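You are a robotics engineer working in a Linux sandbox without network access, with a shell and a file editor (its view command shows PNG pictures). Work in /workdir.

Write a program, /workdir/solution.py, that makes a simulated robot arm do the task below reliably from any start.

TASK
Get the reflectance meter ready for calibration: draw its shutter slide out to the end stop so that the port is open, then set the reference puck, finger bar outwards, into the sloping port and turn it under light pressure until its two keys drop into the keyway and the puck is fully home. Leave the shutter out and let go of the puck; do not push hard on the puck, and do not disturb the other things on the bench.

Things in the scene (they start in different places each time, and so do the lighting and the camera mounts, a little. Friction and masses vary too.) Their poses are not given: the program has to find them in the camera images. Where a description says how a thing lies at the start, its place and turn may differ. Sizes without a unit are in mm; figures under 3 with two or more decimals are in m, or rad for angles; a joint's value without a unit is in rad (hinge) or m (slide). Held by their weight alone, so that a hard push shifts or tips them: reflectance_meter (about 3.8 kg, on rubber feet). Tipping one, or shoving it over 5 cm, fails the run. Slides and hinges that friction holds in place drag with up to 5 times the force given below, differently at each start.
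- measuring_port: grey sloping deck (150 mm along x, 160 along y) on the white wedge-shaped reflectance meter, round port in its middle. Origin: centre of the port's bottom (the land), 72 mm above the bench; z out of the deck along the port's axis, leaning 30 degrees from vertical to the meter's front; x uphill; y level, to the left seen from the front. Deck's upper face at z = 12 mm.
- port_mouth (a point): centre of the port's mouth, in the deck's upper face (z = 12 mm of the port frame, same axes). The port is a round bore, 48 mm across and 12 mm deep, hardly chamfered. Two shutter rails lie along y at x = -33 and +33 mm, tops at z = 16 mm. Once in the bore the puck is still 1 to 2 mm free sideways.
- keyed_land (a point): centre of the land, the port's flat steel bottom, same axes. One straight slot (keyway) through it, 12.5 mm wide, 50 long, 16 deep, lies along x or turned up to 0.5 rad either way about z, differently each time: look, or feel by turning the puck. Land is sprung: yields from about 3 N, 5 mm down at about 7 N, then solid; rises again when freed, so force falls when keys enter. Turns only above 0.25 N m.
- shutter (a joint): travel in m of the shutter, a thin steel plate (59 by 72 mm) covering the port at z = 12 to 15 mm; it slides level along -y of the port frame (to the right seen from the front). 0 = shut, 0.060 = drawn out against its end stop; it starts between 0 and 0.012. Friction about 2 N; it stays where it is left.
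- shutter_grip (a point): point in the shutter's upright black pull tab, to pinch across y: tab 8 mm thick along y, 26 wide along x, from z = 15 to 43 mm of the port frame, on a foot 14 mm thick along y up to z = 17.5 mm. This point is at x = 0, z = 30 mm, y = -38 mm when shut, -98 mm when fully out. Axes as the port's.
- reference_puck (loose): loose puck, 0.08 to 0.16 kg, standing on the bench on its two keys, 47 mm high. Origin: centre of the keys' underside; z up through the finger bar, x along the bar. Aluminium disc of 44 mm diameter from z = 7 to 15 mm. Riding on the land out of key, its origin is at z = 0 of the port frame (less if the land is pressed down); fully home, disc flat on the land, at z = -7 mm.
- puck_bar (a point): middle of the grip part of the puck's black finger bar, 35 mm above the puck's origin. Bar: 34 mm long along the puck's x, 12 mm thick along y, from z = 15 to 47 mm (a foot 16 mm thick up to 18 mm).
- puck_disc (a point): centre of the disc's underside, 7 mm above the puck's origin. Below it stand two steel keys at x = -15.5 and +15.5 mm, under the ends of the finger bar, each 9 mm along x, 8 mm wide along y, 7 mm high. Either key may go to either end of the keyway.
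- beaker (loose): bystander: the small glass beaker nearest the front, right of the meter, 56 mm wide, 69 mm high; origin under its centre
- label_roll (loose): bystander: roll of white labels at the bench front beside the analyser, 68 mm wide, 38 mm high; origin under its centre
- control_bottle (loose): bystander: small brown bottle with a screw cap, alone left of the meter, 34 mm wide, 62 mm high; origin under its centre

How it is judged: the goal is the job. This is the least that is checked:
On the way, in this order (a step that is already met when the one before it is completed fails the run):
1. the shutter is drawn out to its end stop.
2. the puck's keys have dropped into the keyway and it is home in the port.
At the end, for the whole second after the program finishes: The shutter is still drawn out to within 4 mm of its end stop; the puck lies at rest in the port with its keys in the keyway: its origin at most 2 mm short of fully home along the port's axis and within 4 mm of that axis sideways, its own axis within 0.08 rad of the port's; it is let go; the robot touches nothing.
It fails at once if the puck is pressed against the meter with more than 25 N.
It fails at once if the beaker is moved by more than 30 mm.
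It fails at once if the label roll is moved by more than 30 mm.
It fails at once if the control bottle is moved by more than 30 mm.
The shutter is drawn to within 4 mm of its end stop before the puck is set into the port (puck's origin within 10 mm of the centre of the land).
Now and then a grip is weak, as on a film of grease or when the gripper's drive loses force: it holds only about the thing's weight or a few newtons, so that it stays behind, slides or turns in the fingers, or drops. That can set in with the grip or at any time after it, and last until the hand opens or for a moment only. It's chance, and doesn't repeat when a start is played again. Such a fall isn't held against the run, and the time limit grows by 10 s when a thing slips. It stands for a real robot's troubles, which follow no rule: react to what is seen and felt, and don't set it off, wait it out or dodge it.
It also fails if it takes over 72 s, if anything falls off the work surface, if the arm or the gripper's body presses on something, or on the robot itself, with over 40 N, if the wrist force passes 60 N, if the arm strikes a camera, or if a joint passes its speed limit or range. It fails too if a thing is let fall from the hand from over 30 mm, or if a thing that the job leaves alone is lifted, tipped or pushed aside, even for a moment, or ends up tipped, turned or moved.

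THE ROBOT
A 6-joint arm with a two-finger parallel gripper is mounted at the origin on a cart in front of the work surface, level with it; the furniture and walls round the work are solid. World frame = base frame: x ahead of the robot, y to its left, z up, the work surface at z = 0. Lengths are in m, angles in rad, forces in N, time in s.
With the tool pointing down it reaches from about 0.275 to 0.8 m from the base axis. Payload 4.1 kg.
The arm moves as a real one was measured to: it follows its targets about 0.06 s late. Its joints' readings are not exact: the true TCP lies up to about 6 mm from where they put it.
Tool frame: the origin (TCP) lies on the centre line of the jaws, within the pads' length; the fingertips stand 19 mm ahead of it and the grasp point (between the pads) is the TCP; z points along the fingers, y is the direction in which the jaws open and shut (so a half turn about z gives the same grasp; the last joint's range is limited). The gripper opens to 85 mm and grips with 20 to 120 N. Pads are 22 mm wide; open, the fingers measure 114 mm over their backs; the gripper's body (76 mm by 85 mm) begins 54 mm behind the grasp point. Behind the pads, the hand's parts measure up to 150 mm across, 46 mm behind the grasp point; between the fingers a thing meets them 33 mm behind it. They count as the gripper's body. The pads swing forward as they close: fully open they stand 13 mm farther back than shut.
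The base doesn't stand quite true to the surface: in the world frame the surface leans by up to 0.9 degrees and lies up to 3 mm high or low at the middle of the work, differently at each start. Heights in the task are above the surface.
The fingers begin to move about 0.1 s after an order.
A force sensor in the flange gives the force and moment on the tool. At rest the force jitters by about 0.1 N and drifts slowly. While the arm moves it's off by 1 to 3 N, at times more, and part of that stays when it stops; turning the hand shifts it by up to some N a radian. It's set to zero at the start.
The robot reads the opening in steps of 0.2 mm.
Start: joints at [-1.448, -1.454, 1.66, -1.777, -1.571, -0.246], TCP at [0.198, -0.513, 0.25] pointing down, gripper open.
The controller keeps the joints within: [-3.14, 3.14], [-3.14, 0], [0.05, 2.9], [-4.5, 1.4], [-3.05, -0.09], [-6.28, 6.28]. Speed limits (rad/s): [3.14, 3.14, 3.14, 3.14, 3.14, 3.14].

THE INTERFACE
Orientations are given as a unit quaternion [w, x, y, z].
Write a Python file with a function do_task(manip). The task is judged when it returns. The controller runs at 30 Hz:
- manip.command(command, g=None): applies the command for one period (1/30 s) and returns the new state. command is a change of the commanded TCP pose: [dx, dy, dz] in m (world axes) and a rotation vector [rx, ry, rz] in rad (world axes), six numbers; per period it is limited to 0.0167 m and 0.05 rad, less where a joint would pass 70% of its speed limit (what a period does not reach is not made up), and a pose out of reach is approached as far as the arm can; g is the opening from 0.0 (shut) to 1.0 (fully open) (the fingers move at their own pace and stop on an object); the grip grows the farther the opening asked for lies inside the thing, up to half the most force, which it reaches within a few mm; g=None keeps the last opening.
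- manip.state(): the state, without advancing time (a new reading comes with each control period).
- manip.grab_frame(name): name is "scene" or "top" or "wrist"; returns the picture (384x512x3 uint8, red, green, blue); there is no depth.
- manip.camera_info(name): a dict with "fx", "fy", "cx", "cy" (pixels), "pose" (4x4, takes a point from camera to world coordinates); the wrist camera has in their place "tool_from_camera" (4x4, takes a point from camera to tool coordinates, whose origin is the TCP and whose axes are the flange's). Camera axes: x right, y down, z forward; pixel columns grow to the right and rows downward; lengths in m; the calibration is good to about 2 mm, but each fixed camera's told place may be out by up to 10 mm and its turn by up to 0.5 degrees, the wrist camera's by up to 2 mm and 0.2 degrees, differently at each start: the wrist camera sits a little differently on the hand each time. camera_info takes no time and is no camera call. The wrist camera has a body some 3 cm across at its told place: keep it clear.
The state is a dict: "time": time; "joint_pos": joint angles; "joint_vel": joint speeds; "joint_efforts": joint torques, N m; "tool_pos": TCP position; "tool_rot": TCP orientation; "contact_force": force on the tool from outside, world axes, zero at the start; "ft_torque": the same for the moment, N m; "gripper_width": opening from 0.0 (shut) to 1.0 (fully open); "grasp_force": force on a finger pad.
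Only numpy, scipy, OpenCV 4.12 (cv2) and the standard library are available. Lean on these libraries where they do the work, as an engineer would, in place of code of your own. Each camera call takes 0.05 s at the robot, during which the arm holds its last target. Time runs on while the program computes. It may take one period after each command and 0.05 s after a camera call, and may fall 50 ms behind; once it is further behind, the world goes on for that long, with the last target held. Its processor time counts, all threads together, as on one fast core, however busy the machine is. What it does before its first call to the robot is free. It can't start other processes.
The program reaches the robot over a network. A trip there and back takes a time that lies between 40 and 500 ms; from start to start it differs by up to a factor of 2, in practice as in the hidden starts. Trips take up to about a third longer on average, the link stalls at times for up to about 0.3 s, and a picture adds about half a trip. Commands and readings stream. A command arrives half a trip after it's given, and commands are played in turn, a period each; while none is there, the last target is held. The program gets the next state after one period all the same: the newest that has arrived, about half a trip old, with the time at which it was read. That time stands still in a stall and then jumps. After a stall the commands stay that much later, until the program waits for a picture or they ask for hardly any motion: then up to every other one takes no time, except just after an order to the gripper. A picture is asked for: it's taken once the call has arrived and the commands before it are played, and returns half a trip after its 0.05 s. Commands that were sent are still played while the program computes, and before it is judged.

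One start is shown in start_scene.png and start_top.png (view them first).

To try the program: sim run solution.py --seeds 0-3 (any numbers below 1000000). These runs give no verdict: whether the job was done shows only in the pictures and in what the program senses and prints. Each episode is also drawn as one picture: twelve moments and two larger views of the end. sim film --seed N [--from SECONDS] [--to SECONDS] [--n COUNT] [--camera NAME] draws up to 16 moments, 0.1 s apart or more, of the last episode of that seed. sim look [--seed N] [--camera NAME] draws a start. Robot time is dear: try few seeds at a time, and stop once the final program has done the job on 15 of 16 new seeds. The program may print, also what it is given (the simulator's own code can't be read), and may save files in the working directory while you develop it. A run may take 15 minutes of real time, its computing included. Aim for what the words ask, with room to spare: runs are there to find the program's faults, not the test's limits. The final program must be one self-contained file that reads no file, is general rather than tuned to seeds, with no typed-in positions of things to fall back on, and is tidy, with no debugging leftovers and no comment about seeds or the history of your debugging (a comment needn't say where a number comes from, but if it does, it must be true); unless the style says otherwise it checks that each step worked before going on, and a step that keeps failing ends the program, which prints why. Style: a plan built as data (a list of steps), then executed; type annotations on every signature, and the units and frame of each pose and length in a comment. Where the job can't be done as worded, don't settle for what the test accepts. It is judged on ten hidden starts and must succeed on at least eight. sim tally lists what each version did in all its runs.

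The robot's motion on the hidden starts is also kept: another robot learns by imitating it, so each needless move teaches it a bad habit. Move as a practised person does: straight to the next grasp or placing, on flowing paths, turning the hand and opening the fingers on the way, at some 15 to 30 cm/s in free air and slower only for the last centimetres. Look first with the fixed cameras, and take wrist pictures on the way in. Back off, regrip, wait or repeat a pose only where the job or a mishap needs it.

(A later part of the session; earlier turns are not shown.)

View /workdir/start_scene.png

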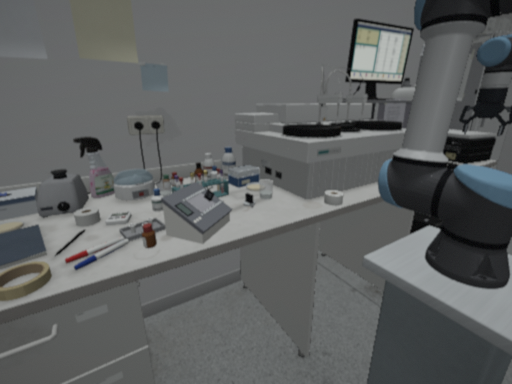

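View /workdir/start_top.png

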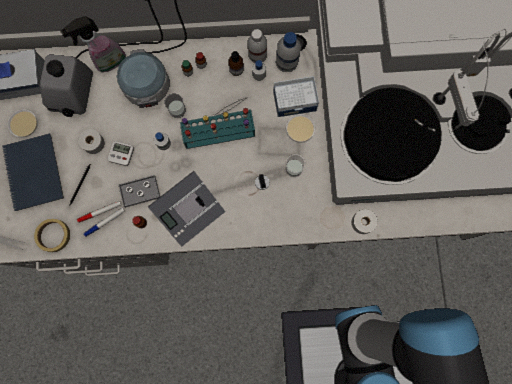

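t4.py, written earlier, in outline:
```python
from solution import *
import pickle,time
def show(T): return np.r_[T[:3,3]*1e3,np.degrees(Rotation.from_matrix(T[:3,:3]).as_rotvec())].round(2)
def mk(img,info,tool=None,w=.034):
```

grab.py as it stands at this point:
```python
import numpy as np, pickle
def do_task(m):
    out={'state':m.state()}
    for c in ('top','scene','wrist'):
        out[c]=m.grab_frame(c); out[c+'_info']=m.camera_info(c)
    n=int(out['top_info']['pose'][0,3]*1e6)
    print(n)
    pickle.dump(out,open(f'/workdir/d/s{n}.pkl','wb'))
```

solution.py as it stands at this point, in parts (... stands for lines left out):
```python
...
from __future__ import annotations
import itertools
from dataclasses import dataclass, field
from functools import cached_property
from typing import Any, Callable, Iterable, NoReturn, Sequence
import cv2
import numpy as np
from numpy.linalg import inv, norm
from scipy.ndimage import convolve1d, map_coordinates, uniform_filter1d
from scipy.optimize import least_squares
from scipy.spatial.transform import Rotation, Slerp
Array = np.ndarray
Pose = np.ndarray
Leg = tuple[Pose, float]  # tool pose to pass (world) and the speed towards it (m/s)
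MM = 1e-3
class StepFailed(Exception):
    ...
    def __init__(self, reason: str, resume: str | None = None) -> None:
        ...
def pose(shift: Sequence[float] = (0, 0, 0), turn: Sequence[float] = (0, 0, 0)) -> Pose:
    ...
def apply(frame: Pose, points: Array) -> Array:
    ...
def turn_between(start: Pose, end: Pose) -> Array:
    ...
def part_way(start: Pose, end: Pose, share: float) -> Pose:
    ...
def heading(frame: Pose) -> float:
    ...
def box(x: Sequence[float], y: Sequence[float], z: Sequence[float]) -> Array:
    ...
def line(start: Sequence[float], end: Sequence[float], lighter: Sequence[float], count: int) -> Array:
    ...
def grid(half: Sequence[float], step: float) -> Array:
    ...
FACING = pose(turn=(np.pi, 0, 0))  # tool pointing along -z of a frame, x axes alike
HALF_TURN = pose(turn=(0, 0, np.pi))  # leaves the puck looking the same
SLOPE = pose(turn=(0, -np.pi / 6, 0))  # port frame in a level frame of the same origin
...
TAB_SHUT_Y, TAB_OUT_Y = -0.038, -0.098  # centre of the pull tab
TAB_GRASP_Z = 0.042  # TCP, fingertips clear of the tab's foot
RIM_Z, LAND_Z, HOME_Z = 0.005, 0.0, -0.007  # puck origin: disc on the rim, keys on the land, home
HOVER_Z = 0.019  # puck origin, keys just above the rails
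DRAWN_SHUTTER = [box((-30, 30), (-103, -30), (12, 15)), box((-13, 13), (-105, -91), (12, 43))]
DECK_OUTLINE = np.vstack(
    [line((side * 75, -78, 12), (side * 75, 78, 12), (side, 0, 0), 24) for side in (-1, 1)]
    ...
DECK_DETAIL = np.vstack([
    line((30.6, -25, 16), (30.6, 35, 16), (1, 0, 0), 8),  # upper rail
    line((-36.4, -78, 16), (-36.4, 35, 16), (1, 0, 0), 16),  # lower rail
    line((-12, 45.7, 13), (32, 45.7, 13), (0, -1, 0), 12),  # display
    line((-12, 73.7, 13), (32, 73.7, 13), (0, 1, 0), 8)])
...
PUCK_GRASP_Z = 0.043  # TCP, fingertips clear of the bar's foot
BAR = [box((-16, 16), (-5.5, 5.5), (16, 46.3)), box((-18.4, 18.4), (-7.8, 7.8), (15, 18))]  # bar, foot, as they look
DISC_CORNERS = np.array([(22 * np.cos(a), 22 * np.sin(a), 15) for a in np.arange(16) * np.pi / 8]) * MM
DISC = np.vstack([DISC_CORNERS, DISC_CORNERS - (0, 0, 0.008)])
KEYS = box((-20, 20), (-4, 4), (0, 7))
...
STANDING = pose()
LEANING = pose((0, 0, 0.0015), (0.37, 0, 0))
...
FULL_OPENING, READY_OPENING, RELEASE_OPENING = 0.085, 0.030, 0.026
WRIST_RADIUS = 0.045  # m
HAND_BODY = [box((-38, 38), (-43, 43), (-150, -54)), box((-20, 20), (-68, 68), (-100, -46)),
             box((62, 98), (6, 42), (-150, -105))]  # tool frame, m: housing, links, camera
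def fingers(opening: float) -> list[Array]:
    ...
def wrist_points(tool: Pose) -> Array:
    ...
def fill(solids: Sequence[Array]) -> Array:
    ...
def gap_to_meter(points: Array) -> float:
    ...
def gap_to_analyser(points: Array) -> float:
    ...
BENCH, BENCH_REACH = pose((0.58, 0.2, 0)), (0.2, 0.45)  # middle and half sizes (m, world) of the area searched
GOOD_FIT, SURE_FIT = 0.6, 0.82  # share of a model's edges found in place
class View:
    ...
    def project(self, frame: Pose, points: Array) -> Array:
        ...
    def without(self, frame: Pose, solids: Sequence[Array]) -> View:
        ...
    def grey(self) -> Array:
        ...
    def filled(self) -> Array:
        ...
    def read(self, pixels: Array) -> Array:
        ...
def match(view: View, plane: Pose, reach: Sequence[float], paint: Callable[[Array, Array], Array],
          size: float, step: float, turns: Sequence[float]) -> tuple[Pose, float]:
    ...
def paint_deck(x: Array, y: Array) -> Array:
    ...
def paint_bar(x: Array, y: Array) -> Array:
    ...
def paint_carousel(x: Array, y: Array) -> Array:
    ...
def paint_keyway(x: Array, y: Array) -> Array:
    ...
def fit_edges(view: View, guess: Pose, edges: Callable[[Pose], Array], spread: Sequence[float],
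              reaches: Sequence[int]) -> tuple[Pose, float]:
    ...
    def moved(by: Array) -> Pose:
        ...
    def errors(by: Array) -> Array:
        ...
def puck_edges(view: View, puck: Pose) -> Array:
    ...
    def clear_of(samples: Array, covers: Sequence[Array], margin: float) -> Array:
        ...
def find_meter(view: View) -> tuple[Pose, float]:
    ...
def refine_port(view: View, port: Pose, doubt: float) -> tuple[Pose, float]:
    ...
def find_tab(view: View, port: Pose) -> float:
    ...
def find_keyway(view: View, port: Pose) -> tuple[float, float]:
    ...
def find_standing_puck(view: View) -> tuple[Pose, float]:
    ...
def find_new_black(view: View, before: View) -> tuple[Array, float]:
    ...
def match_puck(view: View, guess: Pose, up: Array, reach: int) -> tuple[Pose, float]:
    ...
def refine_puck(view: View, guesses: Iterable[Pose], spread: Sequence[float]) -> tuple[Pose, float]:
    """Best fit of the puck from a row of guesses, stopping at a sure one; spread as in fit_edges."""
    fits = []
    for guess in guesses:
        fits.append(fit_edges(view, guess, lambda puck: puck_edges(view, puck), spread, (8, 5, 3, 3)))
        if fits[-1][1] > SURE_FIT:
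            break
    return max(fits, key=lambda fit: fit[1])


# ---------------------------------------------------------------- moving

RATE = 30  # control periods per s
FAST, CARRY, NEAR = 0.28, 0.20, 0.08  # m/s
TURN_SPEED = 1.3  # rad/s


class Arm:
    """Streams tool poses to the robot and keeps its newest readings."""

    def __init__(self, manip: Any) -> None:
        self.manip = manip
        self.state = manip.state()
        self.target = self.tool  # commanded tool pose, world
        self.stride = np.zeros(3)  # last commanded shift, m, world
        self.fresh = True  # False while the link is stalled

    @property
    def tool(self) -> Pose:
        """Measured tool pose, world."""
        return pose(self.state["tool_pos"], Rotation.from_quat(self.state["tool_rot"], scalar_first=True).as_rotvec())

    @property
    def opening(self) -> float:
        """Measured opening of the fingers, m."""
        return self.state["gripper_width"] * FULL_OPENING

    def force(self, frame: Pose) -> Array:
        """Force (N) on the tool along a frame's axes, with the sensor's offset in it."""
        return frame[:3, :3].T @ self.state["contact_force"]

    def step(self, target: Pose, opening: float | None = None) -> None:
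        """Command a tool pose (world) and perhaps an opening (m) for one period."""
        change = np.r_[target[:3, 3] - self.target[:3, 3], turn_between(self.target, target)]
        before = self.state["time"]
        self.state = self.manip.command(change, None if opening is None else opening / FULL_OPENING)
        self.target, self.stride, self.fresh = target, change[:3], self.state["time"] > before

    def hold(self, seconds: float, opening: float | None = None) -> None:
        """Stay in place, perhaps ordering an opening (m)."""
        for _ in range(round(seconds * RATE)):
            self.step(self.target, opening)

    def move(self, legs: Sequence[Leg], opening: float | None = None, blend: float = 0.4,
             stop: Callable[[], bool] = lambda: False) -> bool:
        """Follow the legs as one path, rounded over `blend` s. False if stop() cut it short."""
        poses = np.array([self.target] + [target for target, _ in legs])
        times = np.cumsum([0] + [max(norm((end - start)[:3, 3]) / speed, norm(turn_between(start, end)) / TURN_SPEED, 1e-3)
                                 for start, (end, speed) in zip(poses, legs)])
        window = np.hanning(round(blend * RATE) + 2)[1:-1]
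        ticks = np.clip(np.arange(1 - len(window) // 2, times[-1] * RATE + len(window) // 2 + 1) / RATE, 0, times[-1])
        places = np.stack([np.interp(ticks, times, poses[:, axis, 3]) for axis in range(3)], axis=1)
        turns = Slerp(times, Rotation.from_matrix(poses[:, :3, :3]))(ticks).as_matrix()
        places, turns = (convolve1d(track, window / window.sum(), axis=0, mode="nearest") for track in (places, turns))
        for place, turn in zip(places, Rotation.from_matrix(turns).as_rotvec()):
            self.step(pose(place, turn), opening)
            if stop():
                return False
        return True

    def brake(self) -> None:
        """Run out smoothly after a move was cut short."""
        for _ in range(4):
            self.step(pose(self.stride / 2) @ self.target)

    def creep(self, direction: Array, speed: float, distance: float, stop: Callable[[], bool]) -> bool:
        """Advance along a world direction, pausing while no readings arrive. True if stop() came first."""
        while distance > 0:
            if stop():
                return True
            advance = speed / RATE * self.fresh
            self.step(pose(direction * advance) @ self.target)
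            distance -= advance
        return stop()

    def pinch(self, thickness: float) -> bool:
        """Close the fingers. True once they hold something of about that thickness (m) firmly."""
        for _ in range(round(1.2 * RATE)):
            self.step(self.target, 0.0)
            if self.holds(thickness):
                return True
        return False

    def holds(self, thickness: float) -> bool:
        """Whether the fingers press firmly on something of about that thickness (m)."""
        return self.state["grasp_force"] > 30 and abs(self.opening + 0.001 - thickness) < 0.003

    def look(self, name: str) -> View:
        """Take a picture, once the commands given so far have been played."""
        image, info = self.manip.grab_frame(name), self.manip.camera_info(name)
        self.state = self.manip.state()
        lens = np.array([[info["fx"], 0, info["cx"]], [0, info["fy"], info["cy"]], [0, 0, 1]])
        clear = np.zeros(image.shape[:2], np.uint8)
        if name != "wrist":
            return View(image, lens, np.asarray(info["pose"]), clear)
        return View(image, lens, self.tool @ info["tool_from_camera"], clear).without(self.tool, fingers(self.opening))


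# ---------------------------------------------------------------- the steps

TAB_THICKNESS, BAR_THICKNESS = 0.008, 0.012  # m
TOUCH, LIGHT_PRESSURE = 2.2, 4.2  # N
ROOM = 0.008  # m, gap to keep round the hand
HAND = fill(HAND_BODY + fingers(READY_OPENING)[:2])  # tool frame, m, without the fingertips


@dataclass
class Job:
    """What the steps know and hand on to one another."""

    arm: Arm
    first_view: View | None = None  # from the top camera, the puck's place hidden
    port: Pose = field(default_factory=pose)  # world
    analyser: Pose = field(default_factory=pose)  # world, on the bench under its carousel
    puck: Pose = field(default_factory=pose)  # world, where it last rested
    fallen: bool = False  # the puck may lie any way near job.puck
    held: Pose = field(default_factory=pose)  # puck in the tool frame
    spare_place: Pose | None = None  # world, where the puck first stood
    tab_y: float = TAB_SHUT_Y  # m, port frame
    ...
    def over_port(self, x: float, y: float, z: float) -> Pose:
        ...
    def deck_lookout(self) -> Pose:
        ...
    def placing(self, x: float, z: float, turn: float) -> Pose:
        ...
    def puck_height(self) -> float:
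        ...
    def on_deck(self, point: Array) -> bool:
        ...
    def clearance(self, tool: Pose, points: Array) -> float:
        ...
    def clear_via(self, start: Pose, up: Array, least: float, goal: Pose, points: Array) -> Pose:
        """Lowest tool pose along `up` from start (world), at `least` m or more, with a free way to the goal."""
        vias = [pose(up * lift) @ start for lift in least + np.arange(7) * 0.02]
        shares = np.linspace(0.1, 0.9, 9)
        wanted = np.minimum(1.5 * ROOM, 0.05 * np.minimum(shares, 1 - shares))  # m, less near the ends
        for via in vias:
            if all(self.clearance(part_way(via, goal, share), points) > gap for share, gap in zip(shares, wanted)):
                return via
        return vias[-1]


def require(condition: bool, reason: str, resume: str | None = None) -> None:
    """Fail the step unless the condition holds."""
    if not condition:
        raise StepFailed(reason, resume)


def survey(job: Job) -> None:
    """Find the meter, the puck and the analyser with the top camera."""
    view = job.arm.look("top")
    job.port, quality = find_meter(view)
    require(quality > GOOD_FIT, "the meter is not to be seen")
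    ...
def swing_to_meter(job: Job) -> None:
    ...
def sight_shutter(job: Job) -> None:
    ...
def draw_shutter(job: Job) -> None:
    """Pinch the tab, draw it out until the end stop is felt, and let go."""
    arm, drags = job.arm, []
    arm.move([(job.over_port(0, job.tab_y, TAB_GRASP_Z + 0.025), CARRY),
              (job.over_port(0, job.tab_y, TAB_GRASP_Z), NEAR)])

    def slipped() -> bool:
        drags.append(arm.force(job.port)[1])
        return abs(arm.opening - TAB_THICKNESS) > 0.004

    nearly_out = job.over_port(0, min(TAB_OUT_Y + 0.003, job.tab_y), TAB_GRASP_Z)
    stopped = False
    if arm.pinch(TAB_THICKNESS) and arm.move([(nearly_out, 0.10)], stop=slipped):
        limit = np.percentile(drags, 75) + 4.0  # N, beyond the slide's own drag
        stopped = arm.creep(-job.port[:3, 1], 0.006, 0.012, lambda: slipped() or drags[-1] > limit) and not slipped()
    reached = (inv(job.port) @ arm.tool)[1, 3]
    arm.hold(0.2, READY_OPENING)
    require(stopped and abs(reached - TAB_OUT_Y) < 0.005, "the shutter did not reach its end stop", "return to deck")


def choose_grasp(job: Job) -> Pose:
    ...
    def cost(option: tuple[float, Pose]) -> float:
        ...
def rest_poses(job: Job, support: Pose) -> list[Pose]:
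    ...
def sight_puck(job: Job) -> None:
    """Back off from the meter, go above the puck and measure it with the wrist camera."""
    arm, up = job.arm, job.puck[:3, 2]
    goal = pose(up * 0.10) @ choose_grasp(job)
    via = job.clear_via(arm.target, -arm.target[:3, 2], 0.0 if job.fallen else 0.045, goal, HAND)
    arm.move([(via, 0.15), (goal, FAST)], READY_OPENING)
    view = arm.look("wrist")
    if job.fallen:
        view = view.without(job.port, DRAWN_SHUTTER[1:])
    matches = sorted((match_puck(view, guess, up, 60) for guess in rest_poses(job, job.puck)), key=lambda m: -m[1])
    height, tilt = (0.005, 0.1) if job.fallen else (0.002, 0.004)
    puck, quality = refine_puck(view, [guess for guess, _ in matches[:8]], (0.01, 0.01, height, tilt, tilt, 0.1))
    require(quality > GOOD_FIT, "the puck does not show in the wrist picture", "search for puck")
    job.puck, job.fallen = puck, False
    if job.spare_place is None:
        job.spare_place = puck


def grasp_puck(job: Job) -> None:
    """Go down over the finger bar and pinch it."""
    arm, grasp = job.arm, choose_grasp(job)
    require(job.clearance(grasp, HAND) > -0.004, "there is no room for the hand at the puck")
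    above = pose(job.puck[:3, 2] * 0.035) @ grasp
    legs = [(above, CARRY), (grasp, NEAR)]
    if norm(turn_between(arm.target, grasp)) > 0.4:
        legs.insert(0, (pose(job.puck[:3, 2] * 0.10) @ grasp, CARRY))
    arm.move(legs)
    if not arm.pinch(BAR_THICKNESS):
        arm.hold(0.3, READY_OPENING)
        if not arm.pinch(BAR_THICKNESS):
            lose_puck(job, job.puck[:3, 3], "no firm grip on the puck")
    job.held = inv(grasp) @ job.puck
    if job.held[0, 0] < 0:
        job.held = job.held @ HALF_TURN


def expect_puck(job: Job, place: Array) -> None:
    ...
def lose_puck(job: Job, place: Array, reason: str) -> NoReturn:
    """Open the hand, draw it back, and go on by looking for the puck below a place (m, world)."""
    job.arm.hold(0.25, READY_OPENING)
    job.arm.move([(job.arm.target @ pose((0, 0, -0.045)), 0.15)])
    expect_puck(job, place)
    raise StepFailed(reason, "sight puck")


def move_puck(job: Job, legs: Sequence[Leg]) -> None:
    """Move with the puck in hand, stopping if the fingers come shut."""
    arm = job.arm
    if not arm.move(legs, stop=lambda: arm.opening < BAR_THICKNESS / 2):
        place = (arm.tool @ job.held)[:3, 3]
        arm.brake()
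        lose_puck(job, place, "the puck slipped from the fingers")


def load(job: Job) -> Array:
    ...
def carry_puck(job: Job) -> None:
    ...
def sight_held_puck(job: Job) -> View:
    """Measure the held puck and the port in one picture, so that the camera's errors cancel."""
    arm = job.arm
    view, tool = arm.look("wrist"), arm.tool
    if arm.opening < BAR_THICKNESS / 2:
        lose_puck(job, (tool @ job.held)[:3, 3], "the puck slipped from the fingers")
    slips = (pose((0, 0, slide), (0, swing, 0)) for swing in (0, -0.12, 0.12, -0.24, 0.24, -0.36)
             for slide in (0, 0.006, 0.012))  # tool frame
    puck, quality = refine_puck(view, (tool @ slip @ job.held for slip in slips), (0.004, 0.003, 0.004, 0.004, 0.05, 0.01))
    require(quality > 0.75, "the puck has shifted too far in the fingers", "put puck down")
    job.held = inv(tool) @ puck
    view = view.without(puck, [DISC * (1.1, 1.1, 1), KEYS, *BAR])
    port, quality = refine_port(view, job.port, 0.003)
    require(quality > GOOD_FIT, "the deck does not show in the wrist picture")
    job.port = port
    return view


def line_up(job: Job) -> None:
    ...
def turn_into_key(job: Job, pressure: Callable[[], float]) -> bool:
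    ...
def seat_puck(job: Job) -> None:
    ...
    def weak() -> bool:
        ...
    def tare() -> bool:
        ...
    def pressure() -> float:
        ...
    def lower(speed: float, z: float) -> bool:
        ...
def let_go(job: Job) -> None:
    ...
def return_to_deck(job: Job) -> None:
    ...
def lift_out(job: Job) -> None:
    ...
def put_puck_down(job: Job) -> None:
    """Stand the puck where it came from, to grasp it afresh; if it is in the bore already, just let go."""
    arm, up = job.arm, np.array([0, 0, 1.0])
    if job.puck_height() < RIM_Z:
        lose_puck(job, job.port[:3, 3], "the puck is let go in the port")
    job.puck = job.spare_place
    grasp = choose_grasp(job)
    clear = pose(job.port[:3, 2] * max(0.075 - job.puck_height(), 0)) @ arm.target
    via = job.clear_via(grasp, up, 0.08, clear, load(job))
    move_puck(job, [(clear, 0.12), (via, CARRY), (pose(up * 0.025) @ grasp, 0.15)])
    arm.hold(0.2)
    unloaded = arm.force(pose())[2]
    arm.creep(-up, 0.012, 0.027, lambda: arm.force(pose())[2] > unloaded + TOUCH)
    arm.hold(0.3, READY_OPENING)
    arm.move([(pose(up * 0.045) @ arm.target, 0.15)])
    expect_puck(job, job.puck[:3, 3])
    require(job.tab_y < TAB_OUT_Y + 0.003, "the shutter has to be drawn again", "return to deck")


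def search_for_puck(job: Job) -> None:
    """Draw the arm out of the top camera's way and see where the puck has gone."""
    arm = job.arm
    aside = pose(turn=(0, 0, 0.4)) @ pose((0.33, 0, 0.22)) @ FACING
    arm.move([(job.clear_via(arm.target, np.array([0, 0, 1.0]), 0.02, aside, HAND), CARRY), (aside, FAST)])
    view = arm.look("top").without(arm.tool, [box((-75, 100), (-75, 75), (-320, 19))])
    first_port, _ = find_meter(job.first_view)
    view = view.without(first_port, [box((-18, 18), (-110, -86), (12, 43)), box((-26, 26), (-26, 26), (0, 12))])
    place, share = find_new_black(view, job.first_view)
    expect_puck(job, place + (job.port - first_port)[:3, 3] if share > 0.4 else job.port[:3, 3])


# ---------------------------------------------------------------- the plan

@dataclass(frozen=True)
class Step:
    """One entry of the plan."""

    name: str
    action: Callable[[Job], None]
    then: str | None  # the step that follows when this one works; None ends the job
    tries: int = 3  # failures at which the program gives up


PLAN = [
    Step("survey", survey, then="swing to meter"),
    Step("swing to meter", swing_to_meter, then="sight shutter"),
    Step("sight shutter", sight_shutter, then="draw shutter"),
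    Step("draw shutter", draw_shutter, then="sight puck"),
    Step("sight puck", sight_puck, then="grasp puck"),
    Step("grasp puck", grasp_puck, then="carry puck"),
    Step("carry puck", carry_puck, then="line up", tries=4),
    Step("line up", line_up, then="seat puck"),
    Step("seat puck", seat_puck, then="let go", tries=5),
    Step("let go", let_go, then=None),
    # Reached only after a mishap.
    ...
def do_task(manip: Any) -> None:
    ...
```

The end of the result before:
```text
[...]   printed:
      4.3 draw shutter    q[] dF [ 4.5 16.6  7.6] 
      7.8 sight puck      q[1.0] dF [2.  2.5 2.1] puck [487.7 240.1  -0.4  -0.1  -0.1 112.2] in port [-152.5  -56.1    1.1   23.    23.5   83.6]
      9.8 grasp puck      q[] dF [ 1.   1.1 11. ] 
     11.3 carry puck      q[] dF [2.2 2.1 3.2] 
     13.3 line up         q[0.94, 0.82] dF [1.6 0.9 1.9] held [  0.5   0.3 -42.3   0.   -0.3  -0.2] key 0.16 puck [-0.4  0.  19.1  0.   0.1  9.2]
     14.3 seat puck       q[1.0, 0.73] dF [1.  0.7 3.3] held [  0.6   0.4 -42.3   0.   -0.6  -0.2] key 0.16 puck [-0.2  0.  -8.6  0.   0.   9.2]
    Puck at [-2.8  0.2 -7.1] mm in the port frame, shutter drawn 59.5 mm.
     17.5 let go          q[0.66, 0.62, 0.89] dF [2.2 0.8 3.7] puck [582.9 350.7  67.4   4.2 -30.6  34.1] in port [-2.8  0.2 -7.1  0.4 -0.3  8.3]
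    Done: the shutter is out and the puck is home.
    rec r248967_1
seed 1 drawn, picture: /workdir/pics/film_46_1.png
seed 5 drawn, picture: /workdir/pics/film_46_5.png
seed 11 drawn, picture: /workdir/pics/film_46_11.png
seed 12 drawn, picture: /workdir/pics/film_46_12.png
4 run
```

```bash
cd /workdir; ls d | grep 250468; sim film --seed 11 --from 11 --to 29.6 --n 16 --camera wrist; sim film --seed 11 --from 11 --to 29.6 --n 16 --camera top
```

View /workdir/pics/film_46_11.png

```text
r250468_0.pkl
picture: /workdir/pics/part_1_11.png
picture: /workdir/pics/part_2_11.png
```

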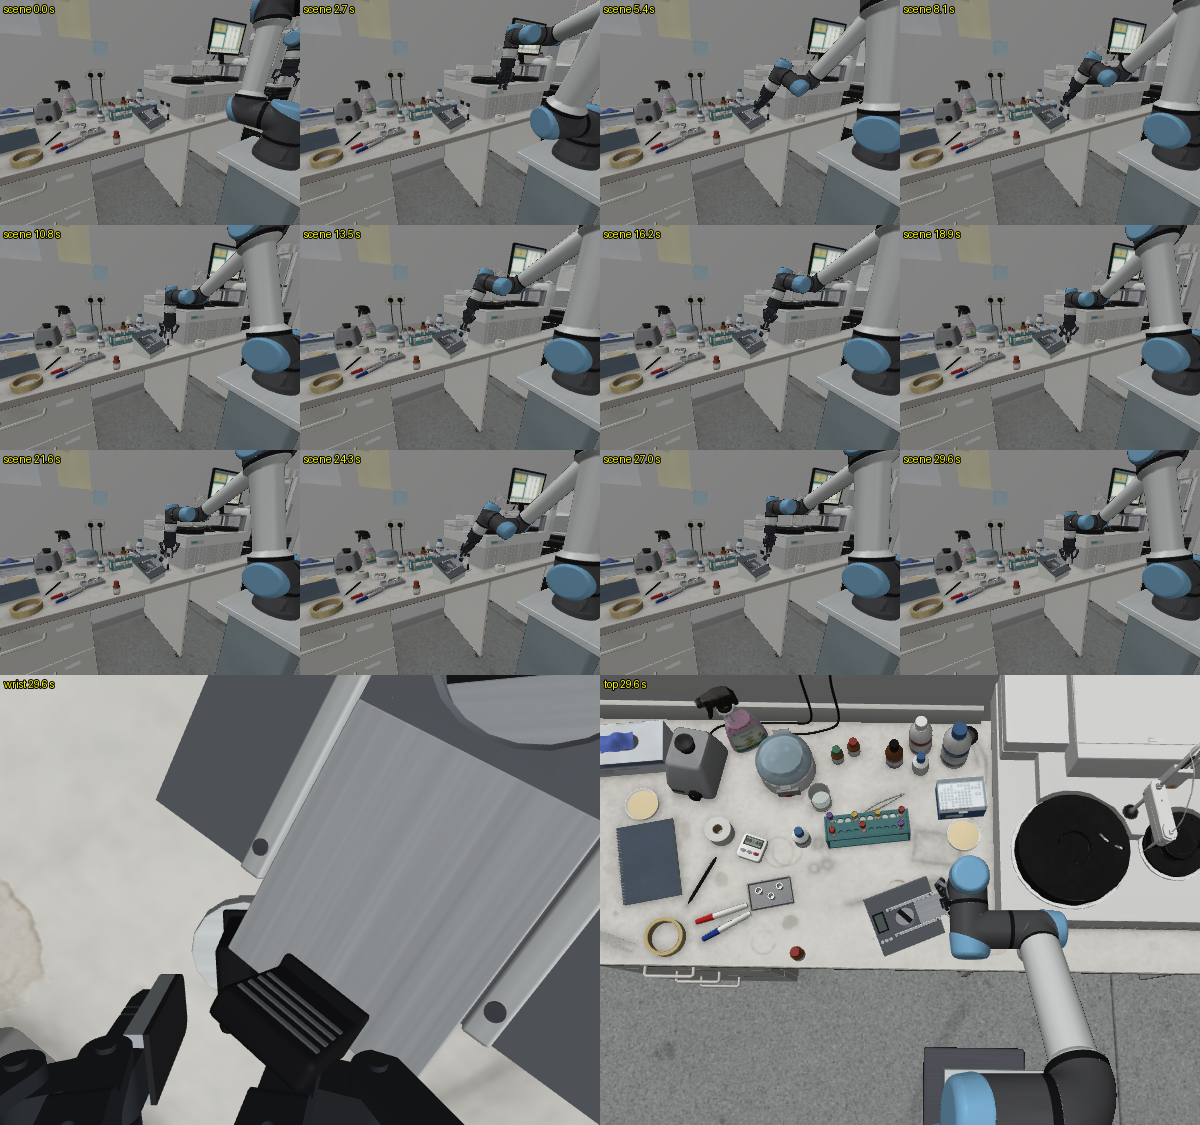

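View /workdir/pics/part_1_11.png

View /workdir/pics/part_2_11.png

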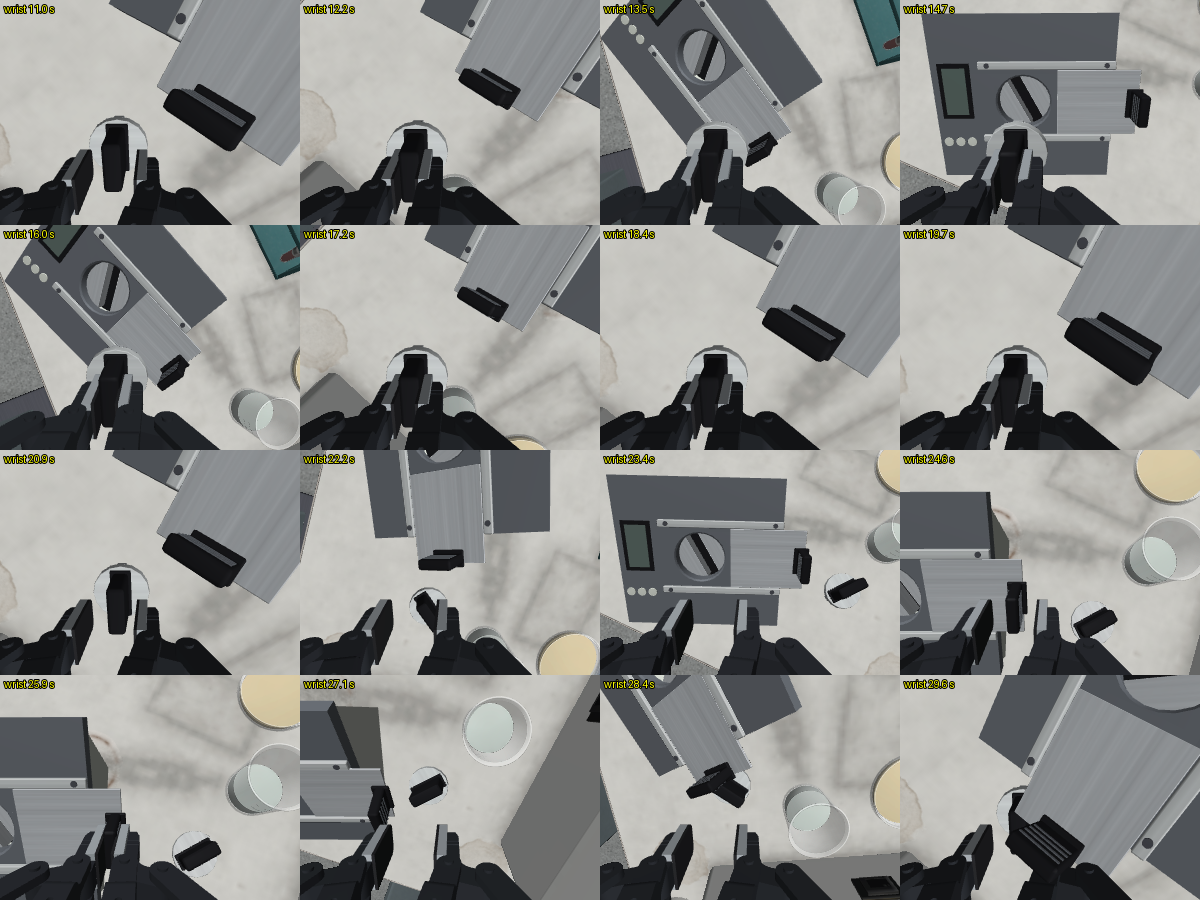

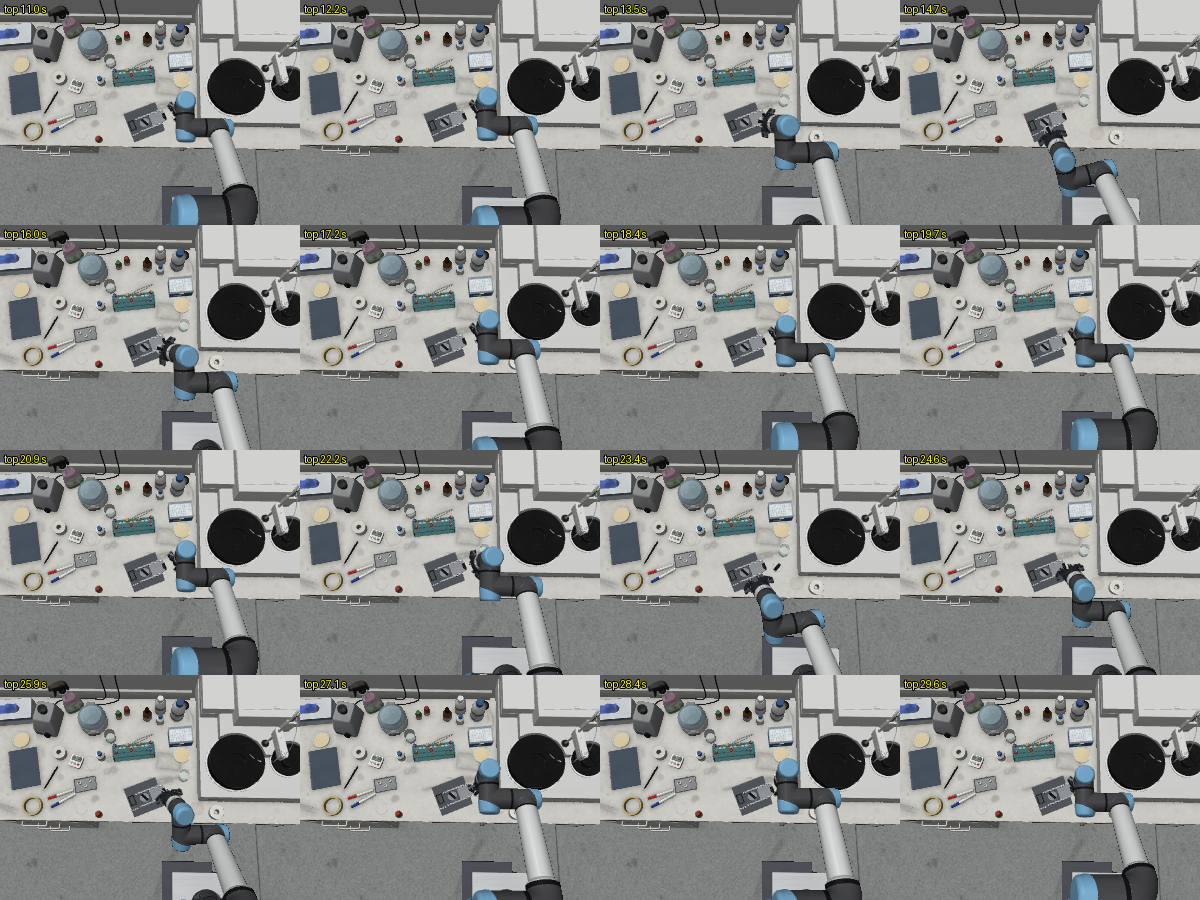

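```bash
cd /workdir; python - <<'E'
s=open('solution.py').read()
s=s.replace('''"the shutter did not reach its end stop", "return to deck")
''','''"the shutter did not reach its end stop", "return to deck")
    job.tab_y = TAB_OUT_Y
''')
s=s.replace('''    via = job.clear_via(arm.target, -arm.target[:3, 2], 0.0 if job.fallen else 0.045, goal, HAND)
    arm.move([(via, 0.15), (goal, FAST)], READY_OPENING)
''','''    job.travel(goal)
''')
s=s.replace('''    arm = job.arm
    via = job.clear_via(arm.target, -arm.target[:3, 2], 0.045, job.deck_lookout(), HAND)
    arm.move([(via, 0.15), (job.deck_lookout(), CARRY)], READY_OPENING)
''','''    job.travel(job.deck_lookout())
''')
s=s.replace('''    arm.move([(job.clear_via(arm.target, np.array([0, 0, 1.0]), 0.02, aside, HAND), CARRY), (aside, FAST)])
''','''    job.travel(aside)
''')
s=s.replace('''        return vias[-1]
''','''        return vias[-1]

    def travel(self, goal: Pose) -> None:
        """Take the empty hand to a pose (world), first drawing it back off whatever it has let go."""
        start, points = self.arm.target, np.vstack([HAND, FINGERTIPS])
        via = self.clear_via(start, -start[:3, 2], 0.045 if self.just_let_go else 0.0, goal, points)
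        self.arm.move([(via, 0.15), (goal, FAST)], READY_OPENING)
        self.just_let_go = False

    def release(self, opening: float) -> None:
        """Open the fingers (m) and give them time to part."""
        self.arm.hold(0.23, opening)
        self.just_let_go = True
''')
s=s.replace('''without the fingertips
''','''without the fingertips
FINGERTIPS = np.vstack(fingers(READY_OPENING)[2:])  # tool frame, m
''')
s=s.replace('''    tab_y: float = TAB''','''    just_let_go: bool = False  # the open fingers still stand round a thing
    tab_y: float = TAB''')
s=s.replace("    arm.hold(0.2, READY_OPENING)\n","    job.release(READY_OPENING)\n")
s=s.replace('''    job.arm.hold(0.25, READY_OPENING)
    job.arm.move([(job.arm.target @ pose((0, 0, -0.045)), 0.15)])
''','''    job.release(READY_OPENING)
''').replace("Open the hand, draw it back, and go on","Open the hand and go on")
s=s.replace('''0.025) @ grasp, 0.15)])''','''0.020) @ grasp, 0.15)])''').replace("arm.creep(-up, 0.012, 0.027,","arm.creep(-up, 0.008, 0.021,")
s=s.replace('''    arm.hold(0.3, READY_OPENING)
    arm.move([(pose(up * 0.045) @ arm.target, 0.15)])
''','''    job.release(READY_OPENING)
''')
s=s.replace('''        self.state = self.manip.state()
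        lens''','''        self.state = self.manip.state()
        if norm((self.tool - self.target)[:3, 3]) > 0.002 or norm(turn_between(self.tool, self.target)) > 0.015:
            self.target = self.tool  # what the controller clips from a command is never made up
        lens''')
open('solution.py','w').write(s)
w=open('wrap.txt').read()
w=w.replace("        try: return st.action(job)\n","        try: return st.action(job)\n        except StepFailed: _dump(job.arm.manip,False); raise\n")
a=w.index("def do_task(m)")
w=w[:a]+'''NAME=[]
def _dump(m,say=True):
    n=int(m.camera_info('top')['pose'][0,3]*1e6); k=0
    while _os.path.exists(f'/workdir/d/r{n}_{k}.pkl'): k+=1
    if not NAME: NAME.append(f'r{n}_{k}'); print('rec',NAME[0])
    _pk.dump(dict(REC,steps=REC['steps']),open(f'/workdir/d/{NAME[0]}.pkl','wb'))
def do_task(m):
    try: _do(m)
    finally: _dump(m)
'''
open('wrap.txt','w').write(w)
E
cat solution.py wrap.txt > dev.py; sed -i 's/^    Step("line up", line_up, then="seat puck"),/    Step("line up", line_up, then="seat puck", tries=1),/' dev.py; sim run dev.py --seeds 11 | cut -c1-190
cat > t8.py <<'E'
from t4 import *
import sys
ims=[]
for a in sys.argv[1:]:
    n,i=a.split(':'); x=pickle.load(open(f'd/{n}.pkl','rb'))['views'][int(i)]
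    v=View(x['img'],x['lens'],x['cam'],np.zeros((384,512),np.uint8)).without(x['tool'],fingers(x['w']))
    G=x['tool']@x['held']; p,q=refine_puck(v,[G],(0.004, 0.003, 0.004, 0.004, 0.05, 0.01)); print(show(inv(G)@p),q,x['w'])
    ims.append(np.hstack([draw(v,T,puck_edges(v,T),4)[700:1500,400:1100] for T in (G,p)]))
cv2.imwrite('o.png',np.vstack(ims)[...,::-1])
E
python t8.py r250468_1:3
```

View /workdir/o.png

```text
seed 11: ran (16.19 s, 0.42 s of it while the program computed)
  peaks (forces smoothed over 0.04 s; joint_speed as a share of its limit): {'wrist_N': 15.05, 'joint_speed': 0.52}
  printed:
      0.0 survey          q[0.99] dF [0. 0. 0.] 
      0.1 swing to meter  q[] dF [3.2 3.3 1.5] 
      3.8 sight shutter   q[0.96] dF [0. 0. 0.] 
      4.0 draw shutter    q[] dF [ 5.2 15.1  7.7] 
      7.5 sight puck      q[0.82, 0.83] dF [1.9 3.6 1.8] puck [537.1 139.2  -2.5  -0.    0.  141.5] in port [ -60.3 -165.4  -47.1   31.2   17.8  114.9]
     10.0 grasp puck      q[] dF [1.1 1.2 1.4] 
     11.6 carry puck      q[] dF [3.5 2.5 4.3] 
    rec r250468_1
     14.3 line up         q[0.47, 0.22, 0.22, 0.04, 0.12, 0.49] dF [0. 0. 0.] held [ -0.   0. -43.   0.  -0.  -0.] key 0.00 puck [-20.2   0.1  54.9   0.    0.    0. ]
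    14.5 s, line up: the puck has shifted too far in the fingers
    Giving up: 'line up' failed 1 times.
seed 11 drawn, picture: /workdir/pics/film_47_11.png
1 run
[-0.91 -0.34 -1.47  0.01  0.29 -0.1 ] 0.75 0.0107076112412178
```

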